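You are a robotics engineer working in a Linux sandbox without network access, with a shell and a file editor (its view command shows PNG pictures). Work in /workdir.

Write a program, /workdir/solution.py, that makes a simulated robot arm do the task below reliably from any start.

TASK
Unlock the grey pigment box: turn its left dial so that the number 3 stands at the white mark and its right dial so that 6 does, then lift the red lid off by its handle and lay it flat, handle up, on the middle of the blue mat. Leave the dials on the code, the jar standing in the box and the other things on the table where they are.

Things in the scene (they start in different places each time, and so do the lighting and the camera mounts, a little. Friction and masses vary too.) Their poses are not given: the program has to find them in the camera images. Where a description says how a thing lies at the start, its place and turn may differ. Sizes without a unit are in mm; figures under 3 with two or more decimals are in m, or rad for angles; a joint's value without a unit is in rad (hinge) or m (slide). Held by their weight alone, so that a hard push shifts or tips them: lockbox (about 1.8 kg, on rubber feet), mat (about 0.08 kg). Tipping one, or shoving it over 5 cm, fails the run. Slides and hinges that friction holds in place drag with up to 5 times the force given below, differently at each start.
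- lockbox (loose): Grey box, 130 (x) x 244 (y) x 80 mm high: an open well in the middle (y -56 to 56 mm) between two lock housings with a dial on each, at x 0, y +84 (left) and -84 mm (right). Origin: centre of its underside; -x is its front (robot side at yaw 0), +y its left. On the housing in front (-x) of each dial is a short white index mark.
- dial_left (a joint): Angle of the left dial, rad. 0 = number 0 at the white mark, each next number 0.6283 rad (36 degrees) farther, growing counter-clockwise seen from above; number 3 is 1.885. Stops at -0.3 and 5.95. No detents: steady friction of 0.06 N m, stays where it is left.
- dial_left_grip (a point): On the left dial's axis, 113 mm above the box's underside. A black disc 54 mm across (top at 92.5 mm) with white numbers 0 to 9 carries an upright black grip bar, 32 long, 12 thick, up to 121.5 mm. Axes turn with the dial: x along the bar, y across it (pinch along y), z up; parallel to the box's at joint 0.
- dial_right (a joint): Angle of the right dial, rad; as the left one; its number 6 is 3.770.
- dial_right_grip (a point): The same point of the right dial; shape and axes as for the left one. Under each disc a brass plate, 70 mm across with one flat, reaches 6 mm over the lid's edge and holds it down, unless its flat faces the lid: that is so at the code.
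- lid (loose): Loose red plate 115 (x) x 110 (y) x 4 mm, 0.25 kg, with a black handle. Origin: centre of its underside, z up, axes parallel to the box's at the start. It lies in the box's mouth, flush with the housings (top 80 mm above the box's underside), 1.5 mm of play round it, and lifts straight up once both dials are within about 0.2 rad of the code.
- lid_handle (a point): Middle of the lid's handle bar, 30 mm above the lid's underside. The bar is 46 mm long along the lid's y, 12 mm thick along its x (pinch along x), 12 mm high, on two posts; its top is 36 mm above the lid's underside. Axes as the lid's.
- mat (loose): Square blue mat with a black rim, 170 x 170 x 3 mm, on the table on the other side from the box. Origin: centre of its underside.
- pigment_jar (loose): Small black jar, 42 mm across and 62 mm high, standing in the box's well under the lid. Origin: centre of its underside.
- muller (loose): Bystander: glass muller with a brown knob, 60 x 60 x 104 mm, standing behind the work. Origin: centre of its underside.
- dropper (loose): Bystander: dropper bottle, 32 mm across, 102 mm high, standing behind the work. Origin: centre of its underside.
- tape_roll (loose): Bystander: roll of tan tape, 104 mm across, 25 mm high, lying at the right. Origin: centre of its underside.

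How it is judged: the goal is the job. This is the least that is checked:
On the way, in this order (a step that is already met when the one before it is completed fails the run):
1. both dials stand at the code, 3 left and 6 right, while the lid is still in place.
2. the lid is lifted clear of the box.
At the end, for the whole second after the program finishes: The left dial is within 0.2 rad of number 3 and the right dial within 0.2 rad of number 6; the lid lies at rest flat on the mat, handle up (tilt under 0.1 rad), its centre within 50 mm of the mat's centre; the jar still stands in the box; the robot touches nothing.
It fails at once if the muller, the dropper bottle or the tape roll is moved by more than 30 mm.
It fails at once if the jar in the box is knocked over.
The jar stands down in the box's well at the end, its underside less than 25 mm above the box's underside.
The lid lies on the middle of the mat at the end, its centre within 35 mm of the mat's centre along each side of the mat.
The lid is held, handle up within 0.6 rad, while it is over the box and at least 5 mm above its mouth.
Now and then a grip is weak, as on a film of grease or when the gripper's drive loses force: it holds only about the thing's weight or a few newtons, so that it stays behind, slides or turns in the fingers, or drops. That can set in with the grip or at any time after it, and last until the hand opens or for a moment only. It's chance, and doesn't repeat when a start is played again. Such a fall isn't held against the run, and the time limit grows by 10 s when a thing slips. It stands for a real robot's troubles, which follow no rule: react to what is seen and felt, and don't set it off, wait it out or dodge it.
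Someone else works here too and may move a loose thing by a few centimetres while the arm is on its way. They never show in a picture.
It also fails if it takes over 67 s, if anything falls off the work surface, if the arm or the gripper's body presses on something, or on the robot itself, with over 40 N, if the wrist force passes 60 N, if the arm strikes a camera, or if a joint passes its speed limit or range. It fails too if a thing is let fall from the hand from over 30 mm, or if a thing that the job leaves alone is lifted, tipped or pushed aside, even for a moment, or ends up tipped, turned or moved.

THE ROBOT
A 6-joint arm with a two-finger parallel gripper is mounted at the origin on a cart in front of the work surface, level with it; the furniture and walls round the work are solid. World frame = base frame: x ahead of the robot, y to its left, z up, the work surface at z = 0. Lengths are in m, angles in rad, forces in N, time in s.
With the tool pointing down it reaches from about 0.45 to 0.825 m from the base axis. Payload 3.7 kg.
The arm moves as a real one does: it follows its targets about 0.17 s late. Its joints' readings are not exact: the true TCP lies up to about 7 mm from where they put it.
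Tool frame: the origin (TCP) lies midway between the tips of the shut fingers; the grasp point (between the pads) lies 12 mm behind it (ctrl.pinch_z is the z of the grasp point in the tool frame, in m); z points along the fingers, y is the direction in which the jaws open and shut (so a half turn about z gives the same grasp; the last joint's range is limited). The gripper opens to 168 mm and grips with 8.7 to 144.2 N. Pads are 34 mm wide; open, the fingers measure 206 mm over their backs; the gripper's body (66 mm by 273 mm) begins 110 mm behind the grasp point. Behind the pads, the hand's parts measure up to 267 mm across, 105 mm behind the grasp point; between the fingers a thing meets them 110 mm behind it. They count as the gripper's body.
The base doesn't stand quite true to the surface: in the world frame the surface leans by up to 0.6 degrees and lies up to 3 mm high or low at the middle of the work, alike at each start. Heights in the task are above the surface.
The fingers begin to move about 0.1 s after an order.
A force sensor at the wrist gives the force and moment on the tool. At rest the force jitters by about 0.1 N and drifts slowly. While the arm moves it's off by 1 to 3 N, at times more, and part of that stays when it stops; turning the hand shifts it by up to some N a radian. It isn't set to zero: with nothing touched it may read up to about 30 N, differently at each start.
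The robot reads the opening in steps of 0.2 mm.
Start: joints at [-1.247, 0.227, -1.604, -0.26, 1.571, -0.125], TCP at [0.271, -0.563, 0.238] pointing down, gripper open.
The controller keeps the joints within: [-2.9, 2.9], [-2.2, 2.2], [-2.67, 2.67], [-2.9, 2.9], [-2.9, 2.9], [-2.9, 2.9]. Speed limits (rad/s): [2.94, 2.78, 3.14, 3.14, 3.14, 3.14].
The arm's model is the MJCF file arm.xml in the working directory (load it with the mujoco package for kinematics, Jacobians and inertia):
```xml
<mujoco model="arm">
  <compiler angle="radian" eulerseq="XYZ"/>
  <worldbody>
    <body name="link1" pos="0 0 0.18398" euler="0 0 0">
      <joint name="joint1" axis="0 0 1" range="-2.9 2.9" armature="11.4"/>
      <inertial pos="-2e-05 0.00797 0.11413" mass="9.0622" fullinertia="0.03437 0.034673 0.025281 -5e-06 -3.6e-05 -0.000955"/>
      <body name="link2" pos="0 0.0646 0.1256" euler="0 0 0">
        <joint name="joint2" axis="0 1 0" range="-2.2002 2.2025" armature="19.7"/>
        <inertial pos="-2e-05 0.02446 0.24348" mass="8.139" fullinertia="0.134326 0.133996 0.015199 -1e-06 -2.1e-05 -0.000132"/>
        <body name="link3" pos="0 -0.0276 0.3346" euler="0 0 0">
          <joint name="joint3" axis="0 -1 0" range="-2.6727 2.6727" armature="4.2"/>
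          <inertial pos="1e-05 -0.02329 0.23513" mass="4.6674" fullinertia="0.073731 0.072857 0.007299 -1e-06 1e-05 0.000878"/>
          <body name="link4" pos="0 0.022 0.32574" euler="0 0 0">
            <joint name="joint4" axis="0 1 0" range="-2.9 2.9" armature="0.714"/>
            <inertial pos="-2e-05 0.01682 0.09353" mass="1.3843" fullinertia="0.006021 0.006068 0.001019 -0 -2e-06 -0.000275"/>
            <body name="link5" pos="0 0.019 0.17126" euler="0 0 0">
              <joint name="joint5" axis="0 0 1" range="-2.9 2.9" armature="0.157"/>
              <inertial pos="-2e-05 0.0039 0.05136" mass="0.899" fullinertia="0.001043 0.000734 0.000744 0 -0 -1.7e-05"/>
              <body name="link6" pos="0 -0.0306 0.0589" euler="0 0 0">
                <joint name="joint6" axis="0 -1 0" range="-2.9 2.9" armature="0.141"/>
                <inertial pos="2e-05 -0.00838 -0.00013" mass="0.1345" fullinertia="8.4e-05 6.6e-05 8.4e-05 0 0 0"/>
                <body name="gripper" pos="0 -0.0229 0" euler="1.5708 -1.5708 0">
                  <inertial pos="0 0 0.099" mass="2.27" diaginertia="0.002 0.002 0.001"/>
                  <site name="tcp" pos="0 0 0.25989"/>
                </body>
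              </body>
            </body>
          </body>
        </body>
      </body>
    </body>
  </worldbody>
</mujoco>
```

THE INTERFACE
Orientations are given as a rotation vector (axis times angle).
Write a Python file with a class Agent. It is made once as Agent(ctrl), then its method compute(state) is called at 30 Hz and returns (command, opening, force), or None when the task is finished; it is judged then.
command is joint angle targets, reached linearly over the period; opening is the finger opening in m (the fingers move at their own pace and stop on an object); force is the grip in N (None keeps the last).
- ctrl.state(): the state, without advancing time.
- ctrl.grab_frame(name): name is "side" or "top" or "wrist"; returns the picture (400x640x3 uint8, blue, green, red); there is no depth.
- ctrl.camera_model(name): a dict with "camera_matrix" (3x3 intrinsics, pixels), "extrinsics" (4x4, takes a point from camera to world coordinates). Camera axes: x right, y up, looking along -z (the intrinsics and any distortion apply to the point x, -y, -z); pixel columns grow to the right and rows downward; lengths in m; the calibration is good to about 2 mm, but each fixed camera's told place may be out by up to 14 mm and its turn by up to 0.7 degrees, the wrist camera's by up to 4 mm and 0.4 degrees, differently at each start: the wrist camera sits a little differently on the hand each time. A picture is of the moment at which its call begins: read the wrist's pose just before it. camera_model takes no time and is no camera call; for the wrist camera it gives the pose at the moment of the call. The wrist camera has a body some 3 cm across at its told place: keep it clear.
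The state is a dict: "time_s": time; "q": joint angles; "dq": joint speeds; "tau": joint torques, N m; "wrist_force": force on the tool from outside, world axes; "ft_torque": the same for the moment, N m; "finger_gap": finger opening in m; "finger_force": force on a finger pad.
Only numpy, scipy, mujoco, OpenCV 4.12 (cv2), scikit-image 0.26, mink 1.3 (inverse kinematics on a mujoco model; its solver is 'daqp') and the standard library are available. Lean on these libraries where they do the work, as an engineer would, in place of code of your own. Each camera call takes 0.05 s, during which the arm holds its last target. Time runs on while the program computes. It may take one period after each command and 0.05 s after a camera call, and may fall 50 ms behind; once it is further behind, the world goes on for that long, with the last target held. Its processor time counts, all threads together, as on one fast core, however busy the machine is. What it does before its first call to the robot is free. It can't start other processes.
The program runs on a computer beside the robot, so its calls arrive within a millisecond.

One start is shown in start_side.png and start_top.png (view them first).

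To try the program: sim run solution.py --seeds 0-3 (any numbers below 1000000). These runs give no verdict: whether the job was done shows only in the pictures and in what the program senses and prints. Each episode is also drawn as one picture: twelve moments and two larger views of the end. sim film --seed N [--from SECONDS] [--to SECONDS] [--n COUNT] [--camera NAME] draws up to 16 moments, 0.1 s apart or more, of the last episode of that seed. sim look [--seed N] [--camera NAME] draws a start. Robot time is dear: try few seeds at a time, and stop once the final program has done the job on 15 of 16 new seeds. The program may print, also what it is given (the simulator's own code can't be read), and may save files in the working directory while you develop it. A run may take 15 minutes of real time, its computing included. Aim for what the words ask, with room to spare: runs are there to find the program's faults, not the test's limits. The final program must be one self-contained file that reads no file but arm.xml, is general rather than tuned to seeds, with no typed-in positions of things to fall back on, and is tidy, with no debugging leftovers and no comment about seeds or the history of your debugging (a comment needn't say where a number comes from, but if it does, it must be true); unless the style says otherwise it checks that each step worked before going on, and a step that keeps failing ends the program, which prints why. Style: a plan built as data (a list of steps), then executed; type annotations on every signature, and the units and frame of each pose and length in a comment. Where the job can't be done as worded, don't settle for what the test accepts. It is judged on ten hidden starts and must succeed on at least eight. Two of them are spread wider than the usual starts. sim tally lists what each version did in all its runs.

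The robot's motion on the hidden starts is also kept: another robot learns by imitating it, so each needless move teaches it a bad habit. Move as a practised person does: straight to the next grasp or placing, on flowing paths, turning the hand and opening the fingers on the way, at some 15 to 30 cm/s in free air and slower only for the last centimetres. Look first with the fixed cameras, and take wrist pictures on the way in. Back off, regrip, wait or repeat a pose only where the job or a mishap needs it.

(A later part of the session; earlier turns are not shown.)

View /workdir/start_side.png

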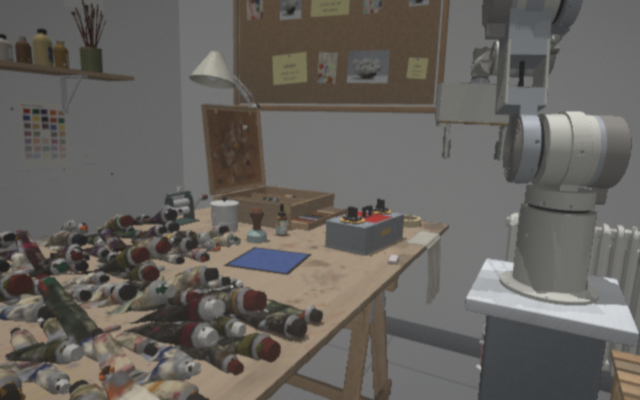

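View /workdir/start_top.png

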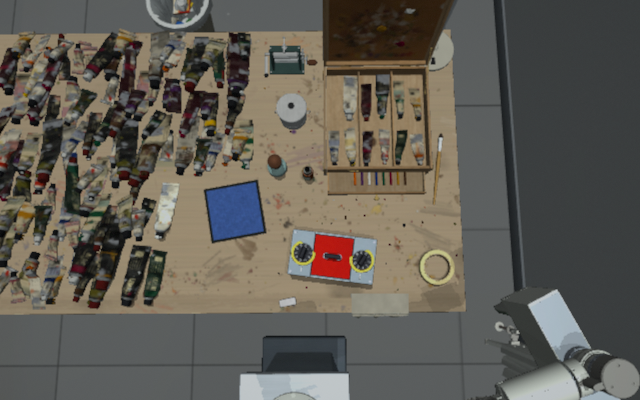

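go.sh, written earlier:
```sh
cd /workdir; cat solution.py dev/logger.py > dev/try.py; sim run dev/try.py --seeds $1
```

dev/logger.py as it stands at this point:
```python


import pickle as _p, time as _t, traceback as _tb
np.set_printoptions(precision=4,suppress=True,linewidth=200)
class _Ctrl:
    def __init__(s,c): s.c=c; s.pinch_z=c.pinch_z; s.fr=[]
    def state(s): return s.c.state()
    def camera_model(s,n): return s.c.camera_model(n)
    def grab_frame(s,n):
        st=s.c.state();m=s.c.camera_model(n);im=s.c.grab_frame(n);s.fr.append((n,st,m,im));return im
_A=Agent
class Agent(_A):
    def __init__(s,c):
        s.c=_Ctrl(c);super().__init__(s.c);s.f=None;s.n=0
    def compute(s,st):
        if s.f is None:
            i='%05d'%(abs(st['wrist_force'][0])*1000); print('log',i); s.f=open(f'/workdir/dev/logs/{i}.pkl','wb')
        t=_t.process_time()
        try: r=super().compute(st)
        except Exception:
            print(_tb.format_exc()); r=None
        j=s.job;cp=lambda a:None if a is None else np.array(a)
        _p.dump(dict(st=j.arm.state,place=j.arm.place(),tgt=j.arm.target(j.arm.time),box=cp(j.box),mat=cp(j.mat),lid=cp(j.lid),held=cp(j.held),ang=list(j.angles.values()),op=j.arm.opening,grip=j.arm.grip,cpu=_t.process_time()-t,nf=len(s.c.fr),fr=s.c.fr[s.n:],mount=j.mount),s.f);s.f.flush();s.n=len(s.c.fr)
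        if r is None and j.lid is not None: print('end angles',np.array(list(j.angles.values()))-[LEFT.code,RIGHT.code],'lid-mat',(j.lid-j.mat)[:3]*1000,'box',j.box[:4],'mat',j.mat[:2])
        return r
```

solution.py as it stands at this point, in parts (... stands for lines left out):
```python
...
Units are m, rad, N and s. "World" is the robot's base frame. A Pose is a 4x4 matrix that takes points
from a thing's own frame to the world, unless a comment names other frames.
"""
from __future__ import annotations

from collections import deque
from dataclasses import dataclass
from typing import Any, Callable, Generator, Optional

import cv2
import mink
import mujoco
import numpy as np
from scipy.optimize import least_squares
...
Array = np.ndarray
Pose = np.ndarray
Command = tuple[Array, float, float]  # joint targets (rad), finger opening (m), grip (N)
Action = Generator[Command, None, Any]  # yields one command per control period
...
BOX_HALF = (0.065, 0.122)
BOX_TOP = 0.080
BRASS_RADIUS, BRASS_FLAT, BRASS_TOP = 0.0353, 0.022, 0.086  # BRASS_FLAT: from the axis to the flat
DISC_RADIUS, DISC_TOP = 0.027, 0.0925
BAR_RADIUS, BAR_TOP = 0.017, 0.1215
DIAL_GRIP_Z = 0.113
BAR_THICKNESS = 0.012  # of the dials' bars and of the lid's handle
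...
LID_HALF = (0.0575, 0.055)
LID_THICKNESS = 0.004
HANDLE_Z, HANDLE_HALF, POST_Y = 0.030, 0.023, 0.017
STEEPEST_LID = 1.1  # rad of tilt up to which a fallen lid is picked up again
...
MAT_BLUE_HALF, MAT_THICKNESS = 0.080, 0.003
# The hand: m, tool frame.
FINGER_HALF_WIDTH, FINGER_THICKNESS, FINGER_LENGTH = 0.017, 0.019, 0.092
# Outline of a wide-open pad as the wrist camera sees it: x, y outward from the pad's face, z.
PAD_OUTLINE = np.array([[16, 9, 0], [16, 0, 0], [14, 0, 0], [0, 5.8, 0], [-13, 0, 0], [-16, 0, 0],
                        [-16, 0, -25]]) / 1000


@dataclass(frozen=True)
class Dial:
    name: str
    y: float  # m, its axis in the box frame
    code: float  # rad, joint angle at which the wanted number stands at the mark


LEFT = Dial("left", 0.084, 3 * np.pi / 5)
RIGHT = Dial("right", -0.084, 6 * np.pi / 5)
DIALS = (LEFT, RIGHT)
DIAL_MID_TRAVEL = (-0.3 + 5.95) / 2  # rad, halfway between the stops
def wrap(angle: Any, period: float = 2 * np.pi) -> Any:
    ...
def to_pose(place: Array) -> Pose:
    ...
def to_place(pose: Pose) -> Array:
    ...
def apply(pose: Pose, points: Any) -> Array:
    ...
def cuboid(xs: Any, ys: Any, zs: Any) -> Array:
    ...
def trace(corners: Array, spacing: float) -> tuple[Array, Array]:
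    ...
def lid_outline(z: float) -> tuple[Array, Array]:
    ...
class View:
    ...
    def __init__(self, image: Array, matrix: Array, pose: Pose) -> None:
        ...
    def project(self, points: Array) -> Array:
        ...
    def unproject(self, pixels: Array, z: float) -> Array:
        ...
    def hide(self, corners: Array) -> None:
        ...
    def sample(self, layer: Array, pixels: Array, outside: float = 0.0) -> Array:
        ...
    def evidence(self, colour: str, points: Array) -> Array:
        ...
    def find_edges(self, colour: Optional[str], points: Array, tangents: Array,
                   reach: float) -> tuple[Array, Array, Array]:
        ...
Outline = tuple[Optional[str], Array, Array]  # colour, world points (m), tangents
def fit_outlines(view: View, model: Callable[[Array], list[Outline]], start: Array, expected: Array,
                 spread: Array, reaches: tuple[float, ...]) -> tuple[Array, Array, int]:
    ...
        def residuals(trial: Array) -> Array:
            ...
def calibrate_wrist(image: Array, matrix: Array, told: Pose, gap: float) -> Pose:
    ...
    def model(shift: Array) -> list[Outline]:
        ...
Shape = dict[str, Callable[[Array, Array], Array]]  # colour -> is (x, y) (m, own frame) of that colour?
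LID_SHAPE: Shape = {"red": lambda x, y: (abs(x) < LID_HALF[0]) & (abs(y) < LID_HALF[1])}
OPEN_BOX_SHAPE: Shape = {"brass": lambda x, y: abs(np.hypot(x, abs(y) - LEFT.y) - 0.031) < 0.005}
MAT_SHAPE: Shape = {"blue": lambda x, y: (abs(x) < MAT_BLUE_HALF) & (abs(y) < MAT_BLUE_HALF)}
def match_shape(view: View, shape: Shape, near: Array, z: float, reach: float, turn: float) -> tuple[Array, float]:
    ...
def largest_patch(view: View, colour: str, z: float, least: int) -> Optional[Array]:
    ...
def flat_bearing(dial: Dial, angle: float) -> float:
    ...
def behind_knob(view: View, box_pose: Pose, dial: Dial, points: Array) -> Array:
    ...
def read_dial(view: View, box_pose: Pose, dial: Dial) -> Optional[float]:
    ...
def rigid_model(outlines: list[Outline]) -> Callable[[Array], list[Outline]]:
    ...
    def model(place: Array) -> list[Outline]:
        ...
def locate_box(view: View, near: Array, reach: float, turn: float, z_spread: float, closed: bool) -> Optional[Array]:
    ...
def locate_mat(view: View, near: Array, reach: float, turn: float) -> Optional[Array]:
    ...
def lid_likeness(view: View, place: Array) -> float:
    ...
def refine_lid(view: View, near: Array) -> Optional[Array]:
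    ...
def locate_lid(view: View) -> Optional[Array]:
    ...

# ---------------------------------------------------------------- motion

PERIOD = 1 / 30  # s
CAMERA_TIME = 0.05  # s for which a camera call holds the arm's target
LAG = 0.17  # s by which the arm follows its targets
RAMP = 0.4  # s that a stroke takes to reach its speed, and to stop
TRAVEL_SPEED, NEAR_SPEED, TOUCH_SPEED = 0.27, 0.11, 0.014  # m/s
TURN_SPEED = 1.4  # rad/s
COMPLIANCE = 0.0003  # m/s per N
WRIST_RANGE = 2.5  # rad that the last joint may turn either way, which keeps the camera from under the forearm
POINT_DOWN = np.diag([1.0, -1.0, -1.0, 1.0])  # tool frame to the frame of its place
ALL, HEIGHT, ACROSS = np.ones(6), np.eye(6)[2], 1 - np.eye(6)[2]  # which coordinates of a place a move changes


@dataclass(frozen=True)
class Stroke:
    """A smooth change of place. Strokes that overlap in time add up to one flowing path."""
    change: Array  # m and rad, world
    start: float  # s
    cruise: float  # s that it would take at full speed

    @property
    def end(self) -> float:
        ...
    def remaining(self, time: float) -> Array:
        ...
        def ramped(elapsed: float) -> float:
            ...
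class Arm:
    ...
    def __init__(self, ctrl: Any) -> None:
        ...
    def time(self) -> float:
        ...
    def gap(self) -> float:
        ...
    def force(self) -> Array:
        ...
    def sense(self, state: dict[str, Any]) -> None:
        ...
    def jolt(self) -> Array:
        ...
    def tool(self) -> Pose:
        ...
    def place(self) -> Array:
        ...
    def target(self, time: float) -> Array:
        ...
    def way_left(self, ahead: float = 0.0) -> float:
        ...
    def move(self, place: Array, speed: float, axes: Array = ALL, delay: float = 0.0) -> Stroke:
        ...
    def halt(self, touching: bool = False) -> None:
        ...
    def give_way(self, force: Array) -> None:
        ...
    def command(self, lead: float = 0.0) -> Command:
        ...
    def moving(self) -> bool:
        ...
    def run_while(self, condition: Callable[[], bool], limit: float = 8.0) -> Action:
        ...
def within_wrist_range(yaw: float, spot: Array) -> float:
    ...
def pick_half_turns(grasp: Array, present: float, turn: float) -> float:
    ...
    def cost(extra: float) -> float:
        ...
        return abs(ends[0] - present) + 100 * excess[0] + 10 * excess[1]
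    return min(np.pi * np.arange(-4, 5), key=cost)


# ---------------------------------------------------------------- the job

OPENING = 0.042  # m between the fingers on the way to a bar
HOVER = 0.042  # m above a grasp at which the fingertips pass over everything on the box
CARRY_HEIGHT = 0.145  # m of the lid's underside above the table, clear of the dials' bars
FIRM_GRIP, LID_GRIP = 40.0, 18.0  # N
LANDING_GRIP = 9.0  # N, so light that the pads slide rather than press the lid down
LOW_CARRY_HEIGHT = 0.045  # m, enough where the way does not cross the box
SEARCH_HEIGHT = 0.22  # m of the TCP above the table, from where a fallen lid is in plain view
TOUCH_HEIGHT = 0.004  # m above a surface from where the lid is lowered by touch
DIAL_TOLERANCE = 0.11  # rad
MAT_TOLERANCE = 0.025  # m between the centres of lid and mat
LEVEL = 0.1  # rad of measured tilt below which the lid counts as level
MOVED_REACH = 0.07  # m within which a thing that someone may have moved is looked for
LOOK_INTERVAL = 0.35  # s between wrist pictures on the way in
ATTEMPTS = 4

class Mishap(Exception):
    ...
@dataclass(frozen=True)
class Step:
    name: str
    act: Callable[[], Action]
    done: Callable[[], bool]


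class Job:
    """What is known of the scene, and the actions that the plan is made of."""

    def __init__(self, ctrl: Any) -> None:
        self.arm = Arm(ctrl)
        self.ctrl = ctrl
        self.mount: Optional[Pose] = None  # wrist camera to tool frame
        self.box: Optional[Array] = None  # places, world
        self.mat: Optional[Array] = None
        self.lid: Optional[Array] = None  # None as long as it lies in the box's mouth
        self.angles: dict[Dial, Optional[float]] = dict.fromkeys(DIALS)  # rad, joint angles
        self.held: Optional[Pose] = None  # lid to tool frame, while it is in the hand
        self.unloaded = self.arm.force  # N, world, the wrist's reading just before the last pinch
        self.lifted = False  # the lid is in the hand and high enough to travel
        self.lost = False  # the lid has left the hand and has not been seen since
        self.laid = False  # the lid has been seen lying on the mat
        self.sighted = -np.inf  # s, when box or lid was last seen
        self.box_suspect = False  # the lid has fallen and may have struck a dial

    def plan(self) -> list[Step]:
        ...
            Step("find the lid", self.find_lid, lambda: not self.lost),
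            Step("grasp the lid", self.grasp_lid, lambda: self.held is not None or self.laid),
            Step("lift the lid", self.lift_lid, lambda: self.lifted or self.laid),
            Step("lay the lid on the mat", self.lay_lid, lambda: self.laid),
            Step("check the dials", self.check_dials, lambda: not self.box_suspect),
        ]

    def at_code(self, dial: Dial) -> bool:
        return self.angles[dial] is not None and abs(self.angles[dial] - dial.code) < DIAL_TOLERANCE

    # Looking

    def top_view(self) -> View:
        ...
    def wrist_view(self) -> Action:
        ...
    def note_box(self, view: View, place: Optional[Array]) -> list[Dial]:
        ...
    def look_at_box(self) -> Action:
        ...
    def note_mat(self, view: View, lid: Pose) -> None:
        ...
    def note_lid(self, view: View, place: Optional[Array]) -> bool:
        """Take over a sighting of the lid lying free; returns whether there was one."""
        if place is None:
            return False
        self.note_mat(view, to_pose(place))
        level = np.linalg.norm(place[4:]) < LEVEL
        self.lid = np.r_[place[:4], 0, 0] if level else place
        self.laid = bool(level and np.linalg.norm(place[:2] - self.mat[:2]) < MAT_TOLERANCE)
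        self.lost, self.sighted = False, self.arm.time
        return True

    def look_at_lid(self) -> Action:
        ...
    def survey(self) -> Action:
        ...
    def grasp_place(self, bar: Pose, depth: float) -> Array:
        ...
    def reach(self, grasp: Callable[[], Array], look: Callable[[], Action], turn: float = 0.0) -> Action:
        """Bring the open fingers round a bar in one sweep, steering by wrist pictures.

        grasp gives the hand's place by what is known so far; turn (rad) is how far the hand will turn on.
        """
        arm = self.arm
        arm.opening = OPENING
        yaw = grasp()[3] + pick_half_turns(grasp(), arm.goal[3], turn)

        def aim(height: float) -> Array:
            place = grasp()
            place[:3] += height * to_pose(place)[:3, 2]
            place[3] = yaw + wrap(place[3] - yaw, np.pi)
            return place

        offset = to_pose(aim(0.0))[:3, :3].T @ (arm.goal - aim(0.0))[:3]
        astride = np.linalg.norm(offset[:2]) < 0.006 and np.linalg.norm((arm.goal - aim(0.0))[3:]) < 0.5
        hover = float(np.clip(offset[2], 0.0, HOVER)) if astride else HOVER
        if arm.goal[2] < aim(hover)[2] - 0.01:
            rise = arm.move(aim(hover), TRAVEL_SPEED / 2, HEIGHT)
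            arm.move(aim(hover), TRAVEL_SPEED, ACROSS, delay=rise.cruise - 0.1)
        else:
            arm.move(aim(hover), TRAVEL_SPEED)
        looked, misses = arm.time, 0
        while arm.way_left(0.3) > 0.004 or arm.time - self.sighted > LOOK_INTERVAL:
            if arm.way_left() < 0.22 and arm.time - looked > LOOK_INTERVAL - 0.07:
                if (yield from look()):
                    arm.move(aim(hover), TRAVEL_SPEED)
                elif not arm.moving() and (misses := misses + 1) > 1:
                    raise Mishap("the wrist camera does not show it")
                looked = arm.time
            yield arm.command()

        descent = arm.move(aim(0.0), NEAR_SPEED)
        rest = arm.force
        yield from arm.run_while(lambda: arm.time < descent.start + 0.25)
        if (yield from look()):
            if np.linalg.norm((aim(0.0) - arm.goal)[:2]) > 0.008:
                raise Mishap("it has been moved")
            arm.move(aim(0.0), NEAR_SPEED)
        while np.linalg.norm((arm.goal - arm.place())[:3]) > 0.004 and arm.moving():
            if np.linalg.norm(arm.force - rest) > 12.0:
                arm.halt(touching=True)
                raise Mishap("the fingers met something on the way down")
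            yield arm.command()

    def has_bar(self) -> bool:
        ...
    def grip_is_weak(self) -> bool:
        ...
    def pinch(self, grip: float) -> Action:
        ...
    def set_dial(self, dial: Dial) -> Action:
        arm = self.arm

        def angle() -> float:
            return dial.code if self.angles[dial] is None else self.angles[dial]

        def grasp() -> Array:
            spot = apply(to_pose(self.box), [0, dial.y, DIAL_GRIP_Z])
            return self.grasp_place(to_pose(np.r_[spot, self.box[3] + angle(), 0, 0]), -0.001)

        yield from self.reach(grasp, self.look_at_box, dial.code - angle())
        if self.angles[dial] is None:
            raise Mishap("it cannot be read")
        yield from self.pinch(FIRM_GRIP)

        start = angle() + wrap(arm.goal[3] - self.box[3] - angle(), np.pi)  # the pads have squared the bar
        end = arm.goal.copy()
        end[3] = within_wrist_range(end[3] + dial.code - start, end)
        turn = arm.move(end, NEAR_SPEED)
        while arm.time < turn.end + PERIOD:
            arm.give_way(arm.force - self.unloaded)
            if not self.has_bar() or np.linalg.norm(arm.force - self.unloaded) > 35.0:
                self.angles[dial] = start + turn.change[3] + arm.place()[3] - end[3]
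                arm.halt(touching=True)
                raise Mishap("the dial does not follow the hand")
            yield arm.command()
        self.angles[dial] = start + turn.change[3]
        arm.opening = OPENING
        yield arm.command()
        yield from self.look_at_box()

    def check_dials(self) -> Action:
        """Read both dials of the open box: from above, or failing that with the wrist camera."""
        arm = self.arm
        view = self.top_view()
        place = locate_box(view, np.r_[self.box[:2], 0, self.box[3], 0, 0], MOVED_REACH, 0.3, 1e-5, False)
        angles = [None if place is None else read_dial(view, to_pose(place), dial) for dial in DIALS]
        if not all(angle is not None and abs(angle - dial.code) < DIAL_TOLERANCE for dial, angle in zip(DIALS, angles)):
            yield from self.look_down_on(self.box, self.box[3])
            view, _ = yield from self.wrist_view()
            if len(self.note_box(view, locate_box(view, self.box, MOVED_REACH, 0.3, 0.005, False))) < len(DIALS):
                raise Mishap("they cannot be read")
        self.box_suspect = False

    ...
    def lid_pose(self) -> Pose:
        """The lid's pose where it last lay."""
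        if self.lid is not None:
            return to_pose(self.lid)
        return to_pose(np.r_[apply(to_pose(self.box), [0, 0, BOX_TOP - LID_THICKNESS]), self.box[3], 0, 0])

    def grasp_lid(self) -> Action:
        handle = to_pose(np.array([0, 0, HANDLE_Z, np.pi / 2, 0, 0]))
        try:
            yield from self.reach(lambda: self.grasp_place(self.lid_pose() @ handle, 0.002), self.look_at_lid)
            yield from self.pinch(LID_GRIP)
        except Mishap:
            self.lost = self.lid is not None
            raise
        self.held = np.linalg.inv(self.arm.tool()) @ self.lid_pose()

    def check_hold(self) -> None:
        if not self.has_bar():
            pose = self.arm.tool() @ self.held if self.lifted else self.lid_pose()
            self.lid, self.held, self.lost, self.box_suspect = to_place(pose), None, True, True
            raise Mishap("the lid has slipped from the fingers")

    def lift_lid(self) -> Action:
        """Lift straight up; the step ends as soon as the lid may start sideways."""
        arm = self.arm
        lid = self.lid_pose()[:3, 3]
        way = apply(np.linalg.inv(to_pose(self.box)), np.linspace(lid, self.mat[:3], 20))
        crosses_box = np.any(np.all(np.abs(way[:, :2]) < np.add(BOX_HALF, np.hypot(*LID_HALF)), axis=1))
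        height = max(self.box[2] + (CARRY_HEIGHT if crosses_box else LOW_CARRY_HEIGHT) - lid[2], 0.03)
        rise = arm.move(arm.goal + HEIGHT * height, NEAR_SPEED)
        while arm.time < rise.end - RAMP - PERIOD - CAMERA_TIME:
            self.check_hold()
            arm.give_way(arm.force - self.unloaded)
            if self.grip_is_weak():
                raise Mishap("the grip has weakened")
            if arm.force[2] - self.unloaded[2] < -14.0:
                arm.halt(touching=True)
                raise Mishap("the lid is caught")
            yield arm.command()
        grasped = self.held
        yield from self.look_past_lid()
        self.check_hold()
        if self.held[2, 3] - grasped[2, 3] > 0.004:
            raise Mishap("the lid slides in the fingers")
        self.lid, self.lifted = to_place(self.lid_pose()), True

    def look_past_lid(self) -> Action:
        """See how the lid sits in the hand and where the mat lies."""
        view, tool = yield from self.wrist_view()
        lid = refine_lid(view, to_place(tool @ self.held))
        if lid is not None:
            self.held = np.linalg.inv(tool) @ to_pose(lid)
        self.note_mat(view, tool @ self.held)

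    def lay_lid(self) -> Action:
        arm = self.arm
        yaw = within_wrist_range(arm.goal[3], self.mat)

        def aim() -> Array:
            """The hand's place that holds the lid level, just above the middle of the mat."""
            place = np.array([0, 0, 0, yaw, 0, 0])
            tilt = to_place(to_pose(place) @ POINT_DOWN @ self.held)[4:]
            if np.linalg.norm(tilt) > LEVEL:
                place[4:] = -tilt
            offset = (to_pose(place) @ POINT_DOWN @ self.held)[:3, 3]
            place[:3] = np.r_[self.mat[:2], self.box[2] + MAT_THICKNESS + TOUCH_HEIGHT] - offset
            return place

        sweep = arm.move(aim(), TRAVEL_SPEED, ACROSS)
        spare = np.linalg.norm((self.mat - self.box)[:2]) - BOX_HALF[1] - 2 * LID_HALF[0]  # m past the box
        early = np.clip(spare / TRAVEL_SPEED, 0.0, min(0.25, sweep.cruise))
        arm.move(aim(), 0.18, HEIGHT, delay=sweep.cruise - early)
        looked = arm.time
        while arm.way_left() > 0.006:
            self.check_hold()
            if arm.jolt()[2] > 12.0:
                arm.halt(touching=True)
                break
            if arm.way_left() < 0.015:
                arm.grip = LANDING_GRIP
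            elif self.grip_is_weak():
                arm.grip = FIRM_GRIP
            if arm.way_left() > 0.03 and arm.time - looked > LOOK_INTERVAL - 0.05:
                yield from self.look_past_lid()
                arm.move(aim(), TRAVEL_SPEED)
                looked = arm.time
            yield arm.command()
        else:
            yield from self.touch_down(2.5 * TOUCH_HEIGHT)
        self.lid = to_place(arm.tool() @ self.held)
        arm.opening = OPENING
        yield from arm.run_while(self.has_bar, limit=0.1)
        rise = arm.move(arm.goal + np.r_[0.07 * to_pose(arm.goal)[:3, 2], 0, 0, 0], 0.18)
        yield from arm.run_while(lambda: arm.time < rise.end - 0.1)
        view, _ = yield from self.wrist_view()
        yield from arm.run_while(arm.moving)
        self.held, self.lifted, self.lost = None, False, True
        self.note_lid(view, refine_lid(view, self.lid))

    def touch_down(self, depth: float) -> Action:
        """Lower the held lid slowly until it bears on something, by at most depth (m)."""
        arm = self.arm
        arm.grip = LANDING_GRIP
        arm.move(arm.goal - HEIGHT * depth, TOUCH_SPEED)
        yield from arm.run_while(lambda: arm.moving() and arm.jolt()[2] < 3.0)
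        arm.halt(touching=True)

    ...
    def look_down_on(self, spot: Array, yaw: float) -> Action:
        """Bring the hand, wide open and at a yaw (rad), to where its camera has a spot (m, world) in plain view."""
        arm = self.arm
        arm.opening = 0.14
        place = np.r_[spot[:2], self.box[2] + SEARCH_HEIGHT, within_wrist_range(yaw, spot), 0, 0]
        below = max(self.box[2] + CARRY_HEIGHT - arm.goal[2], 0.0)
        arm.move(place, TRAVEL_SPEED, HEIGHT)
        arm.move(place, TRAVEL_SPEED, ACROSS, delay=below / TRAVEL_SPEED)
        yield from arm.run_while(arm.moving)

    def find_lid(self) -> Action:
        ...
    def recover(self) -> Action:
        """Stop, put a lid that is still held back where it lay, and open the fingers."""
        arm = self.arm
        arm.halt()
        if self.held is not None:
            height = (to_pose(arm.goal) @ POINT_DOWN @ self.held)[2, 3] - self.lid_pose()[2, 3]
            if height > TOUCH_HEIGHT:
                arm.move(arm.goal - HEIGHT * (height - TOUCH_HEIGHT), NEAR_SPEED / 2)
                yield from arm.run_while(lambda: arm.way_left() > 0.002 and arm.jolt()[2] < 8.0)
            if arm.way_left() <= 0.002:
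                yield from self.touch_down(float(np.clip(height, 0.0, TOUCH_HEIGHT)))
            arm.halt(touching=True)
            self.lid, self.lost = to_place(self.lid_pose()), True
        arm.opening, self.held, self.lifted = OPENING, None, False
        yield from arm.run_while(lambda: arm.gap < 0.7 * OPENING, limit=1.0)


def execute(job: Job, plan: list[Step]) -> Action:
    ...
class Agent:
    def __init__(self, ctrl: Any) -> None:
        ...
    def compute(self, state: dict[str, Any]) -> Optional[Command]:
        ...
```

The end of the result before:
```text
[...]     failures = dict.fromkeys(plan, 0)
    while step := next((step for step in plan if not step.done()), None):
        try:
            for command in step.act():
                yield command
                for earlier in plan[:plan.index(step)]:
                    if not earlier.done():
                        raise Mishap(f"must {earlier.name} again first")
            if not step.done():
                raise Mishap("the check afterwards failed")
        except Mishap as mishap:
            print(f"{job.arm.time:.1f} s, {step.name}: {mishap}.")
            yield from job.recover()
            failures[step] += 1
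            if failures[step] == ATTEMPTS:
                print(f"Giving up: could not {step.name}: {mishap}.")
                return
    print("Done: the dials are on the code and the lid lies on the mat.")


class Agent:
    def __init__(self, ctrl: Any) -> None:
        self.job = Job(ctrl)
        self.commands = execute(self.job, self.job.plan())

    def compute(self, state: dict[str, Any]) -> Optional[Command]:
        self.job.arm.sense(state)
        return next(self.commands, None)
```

```bash
cd /workdir; python - <<'E'
s=open('solution.py').read()
def rep(a,b):
    global s
    assert s.count(a)==1,(s.count(a),a);s=s.replace(a,b)
def between(a,b,new):
    global s
    i=s.index(a);j=s.index(b,i);s=s[:i]+new+s[j:]
rep("from typing import","from enum import IntEnum\nfrom typing import")
rep('''@dataclass(frozen=True)
class Step:
    name: str
''','''class Lid(IntEnum):
    """How far the lid has come."""
    LOST = 0  # not seen since it left the hand
    LYING = 1
    HELD = 2
    LIFTED = 3  # high enough to travel
    LOWERED = 4  # bearing on the mat
    LAID = 5  # seen lying free on the middle of the mat


@dataclass(frozen=True)
class Step:
    """An action, and the test of whether its work is done."""
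    name: str
''')
between("        self.held: Optional[Pose]","    def at_code",'''        self.stage = Lid.LYING
        self.held: Pose = np.eye(4)  # lid to tool frame, while it is in the hand
        self.unloaded = self.arm.force  # N, world, the wrist's reading just before the last pinch
        self.sighted = -np.inf  # s, when box or lid was last seen
        self.box_suspect = False  # the lid has fallen and may have struck a dial

    def plan(self) -> list[Step]:
        return [
            Step("find the box and the mat", self.survey, lambda: self.box is not None and self.mat is not None),
            Step("set the right dial", lambda: self.set_dial(RIGHT), lambda: self.at_code(RIGHT)),
            Step("set the left dial", lambda: self.set_dial(LEFT), lambda: self.at_code(LEFT)),
            Step("find the lid", self.find_lid, lambda: self.stage >= Lid.LYING),
            Step("grasp the lid", self.grasp_lid, lambda: self.stage >= Lid.HELD),
            Step("lift the lid", self.lift_lid, lambda: self.stage >= Lid.LIFTED),
            Step("carry the lid to the mat", self.carry_lid, lambda: self.stage >= Lid.LOWERED),
            Step("leave the lid on the mat", self.leave_lid, lambda: self.stage >= Lid.LAID),
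            Step("check the dials", self.check_dials, lambda: not self.box_suspect),
        ]

''')
rep('''        self.laid = bool(level and np.linalg.norm(place[:2] - self.mat[:2]) < MAT_TOLERANCE)
        self.lost, self.sighted = False, self.arm.time
''','''        laid = level and np.linalg.norm(place[:2] - self.mat[:2]) < MAT_TOLERANCE
        self.stage, self.sighted = Lid.LAID if laid else Lid.LYING, self.arm.time
''')
rep("            self.lost = self.lid is not None\n","            if self.lid is not None:\n                self.stage = Lid.LOST\n")
rep("        self.held = np.linalg.inv(self.arm.tool()) @ self.lid_pose()\n","        self.held, self.stage = np.linalg.inv(self.arm.tool()) @ self.lid_pose(), Lid.HELD\n")
between("    def check_hold","    def lift_lid",'''    def check_hold(self) -> None:
        if self.has_bar():
            return
        fell = self.stage >= Lid.LIFTED
        self.lid, self.stage = to_place(self.arm.tool() @ self.held if fell else self.lid_pose()), Lid.LOST
        self.box_suspect |= fell
        raise Mishap("the lid has slipped from the fingers")

''')
rep("self.lid, self.lifted = to_place(self.lid_pose()), True","self.stage = Lid.LIFTED")
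rep("    def lay_lid(self) -> Action:\n",'    def carry_lid(self) -> Action:\n        """Carry the lid over and down in one arc, steering by wrist pictures, until it bears on the mat."""\n')
between("        self.lid = to_place(arm.tool() @ self.held)\n        arm.opening","    def touch_down",'''        self.lid, self.stage = to_place(arm.tool() @ self.held), Lid.LOWERED

    def leave_lid(self) -> Action:
        """Let go, and see on the way up how the lid lies."""
        arm = self.arm
        arm.opening = OPENING
        yield from arm.run_while(self.has_bar, limit=0.1)
        rise = arm.move(arm.goal + np.r_[RETREAT * to_pose(arm.goal)[:3, 2], 0, 0, 0], LOWER_SPEED)
        yield from arm.run_while(lambda: arm.time < rise.end - 0.1)
        view, _ = yield from self.wrist_view()
        yield from arm.run_while(arm.moving)
        self.stage = Lid.LOST
        self.note_lid(view, refine_lid(view, self.lid))

''')
rep("arm.move(aim(), 0.18, HEIGHT","arm.move(aim(), LOWER_SPEED, HEIGHT")
rep("TRAVEL_SPEED, NEAR_SPEED, TOUCH_SPEED = 0.27, 0.11, 0.014","TRAVEL_SPEED, LOWER_SPEED, NEAR_SPEED, TOUCH_SPEED = 0.27, 0.18, 0.11, 0.014")
rep("""FIRM_GRIP, LID_GRIP = 40.0, 18.0  # N
LANDING_GRIP = 9.0  # N, so light that the pads slide rather than press the lid down
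""","")
rep("DIAL_TOLERANCE =","""RETREAT = 0.07  # m that the hand rises from the laid lid
FIRM_GRIP, LID_GRIP = 40.0, 18.0  # N
LANDING_GRIP = 9.0  # N, so light that the pads slide rather than press the lid down
DIAL_TOLERANCE =""")
rep("""        arm.opening = 0.14
""","")
rep("""delay=below / TRAVEL_SPEED)
""","""delay=below / TRAVEL_SPEED)
        yield from arm.run_while(lambda: arm.place()[2] < self.box[2] + BOX_TOP)
        arm.opening = SEARCH_OPENING
""")
rep("HOVER = 0.042","SEARCH_OPENING = 0.14  # m, wide enough for the camera to see the whole lid between the fingers\nHOVER = 0.042")
rep("        if self.held is not None:\n            height","        if self.stage in (Lid.HELD, Lid.LIFTED):\n            height")
rep("self.lid, self.lost = to_place(self.lid_pose()), True","self.lid, self.stage = to_place(self.lid_pose()), Lid.LOST")
rep("arm.opening, self.held, self.lifted = OPENING, None, False","arm.opening = OPENING")
rep("""        if not all(angle is not None and abs(angle - dial.code) < DIAL_TOLERANCE for dial, angle in zip(DIALS, angles)):
""","""        if not all(map(shows_code, DIALS, angles)):
""")
rep("        return self.angles[dial] is not None and abs(self.angles[dial] - dial.code) < DIAL_TOLERANCE\n","        return shows_code(dial, self.angles[dial])\n")
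rep("class Job:",'''def shows_code(dial: Dial, angle: Optional[float]) -> bool:
    """Whether a joint angle (rad; None if unknown) puts the wanted number at the mark."""
    return angle is not None and abs(angle - dial.code) < DIAL_TOLERANCE


class Job:''')
open('solution.py','w').write(s)
l=open('dev/logger.py').read().replace("held=cp(j.held)","held=cp(j.held) if 2<=j.stage<=4 else None,stage=int(j.stage)");open('dev/logger.py','w').write(l)
l=open('dev/drop.py').read().replace("j.lifted","j.stage==3");open('dev/drop.py','w').write(l)
E
grep -n "self.lost\|self.laid\|self.lifted" solution.py; sh dev/go.sh 20-27 | grep -v drawn
```

```text
seed 20: ran (18.99 s, 0.07 s of it while the program computed)
  peaks (forces smoothed over 0.04 s; joint_speed as a share of its limit): {'wrist_N': 18.74, 'joint_speed': 0.45}; upsets: ['mat was moved 26 mm at 5.4 s']
  printed:
    log 18422
    13.9 s, leave the lid on the mat: the check afterwards failed.
    Done: the dials are on the code and the lid lies on the mat.
    end angles [ 0.015  -0.0199] lid-mat [0.5825 0.1175 2.7338] box [ 0.5545 -0.1472 -0.0024 -0.0008] mat [0.488  0.1101]
seed 21: ran (16.07 s, 0.05 s of it while the program computed)
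  peaks (forces smoothed over 0.04 s; joint_speed as a share of its limit): {'wrist_N': 24.7, 'joint_speed': 0.61}
  printed:
    log 10578
    Done: the dials are on the code and the lid lies on the mat.
    end angles [ 0.015  -0.0024] lid-mat [ 3.0887 -0.176   3.2721] box [ 0.5514  0.1409 -0.0028 -0.2163] mat [ 0.5755 -0.1127]
seed 22: ran (15.18 s, 0.05 s of it while the program computed)
  peaks (forces smoothed over 0.04 s; joint_speed as a share of its limit): {'wrist_N': 20.3, 'joint_speed': 0.5}
  printed:
    log 07157
    Done: the dials are on the code and the lid lies on the mat.
    end angles [ 0.015  -0.0199] lid-mat [-0.0062 -0.1022  2.2353] box [ 0.5614 -0.0474 -0.0024  0.0636] mat [0.4672 0.1878]
seed 23: ran (15.53 s)
  peaks (forces smoothed over 0.04 s; joint_speed as a share of its limit): {'wrist_N': 22.68, 'joint_speed': 0.57}; upsets: ['mat was moved 27 mm at 2.0 s']
  printed:
    log 22517
    Done: the dials are on the code and the lid lies on the mat.
    end angles [ 0.015  -0.0199] lid-mat [0.0096 0.1025 3.5404] box [ 0.5205  0.2147 -0.0031 -0.2042] mat [ 0.6055 -0.0575]
seed 24: ran (15.15 s, 0.05 s of it while the program computed)
  peaks (forces smoothed over 0.04 s; joint_speed as a share of its limit): {'wrist_N': 20.13, 'joint_speed': 0.63}; upsets: ['mat was moved 35 mm at 5.5 s']
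  printed:
    log 03294
    Done: the dials are on the code and the lid lies on the mat.
    end angles [ 0.015  -0.0024] lid-mat [ 0.4442 -0.1576  2.0499] box [ 0.4738 -0.0634 -0.0024 -0.0112] mat [0.428  0.1786]
seed 25: ran (15.13 s)
  peaks (forces smoothed over 0.04 s; joint_speed as a share of its limit): {'wrist_N': 23.65, 'joint_speed': 0.6}
  printed:
    log 01311
    Done: the dials are on the code and the lid lies on the mat.
    end angles [ 0.0325 -0.0199] lid-mat [-2.6785 -0.1283  2.6759] box [ 0.5532  0.0109 -0.0013 -0.082 ] mat [ 0.5636 -0.2359]
seed 26: ran (16.22 s)
  peaks (forces smoothed over 0.04 s; joint_speed as a share of its limit): {'wrist_N': 17.67, 'joint_speed': 0.6}
  printed:
    log 09381
    Done: the dials are on the code and the lid lies on the mat.
    end angles [ 0.015  -0.0548] lid-mat [0.0707 0.0162 4.958 ] box [ 0.5481  0.1847 -0.0035  0.0841] mat [ 0.5346 -0.2141]
seed 27: ran (15.27 s, 0.1 s of it while the program computed)
  peaks (forces smoothed over 0.04 s; joint_speed as a share of its limit): {'wrist_N': 18.32, 'joint_speed': 0.45}; upsets: ['mat was moved 32 mm at 5.5 s']
  printed:
    log 04979
    Done: the dials are on the code and the lid lies on the mat.
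    end angles [ 0.0325 -0.0024] lid-mat [ 0.0113 -0.5352  1.9058] box [ 0.5411 -0.1955 -0.0024 -0.0981] mat [0.5425 0.1226]
8 run
```

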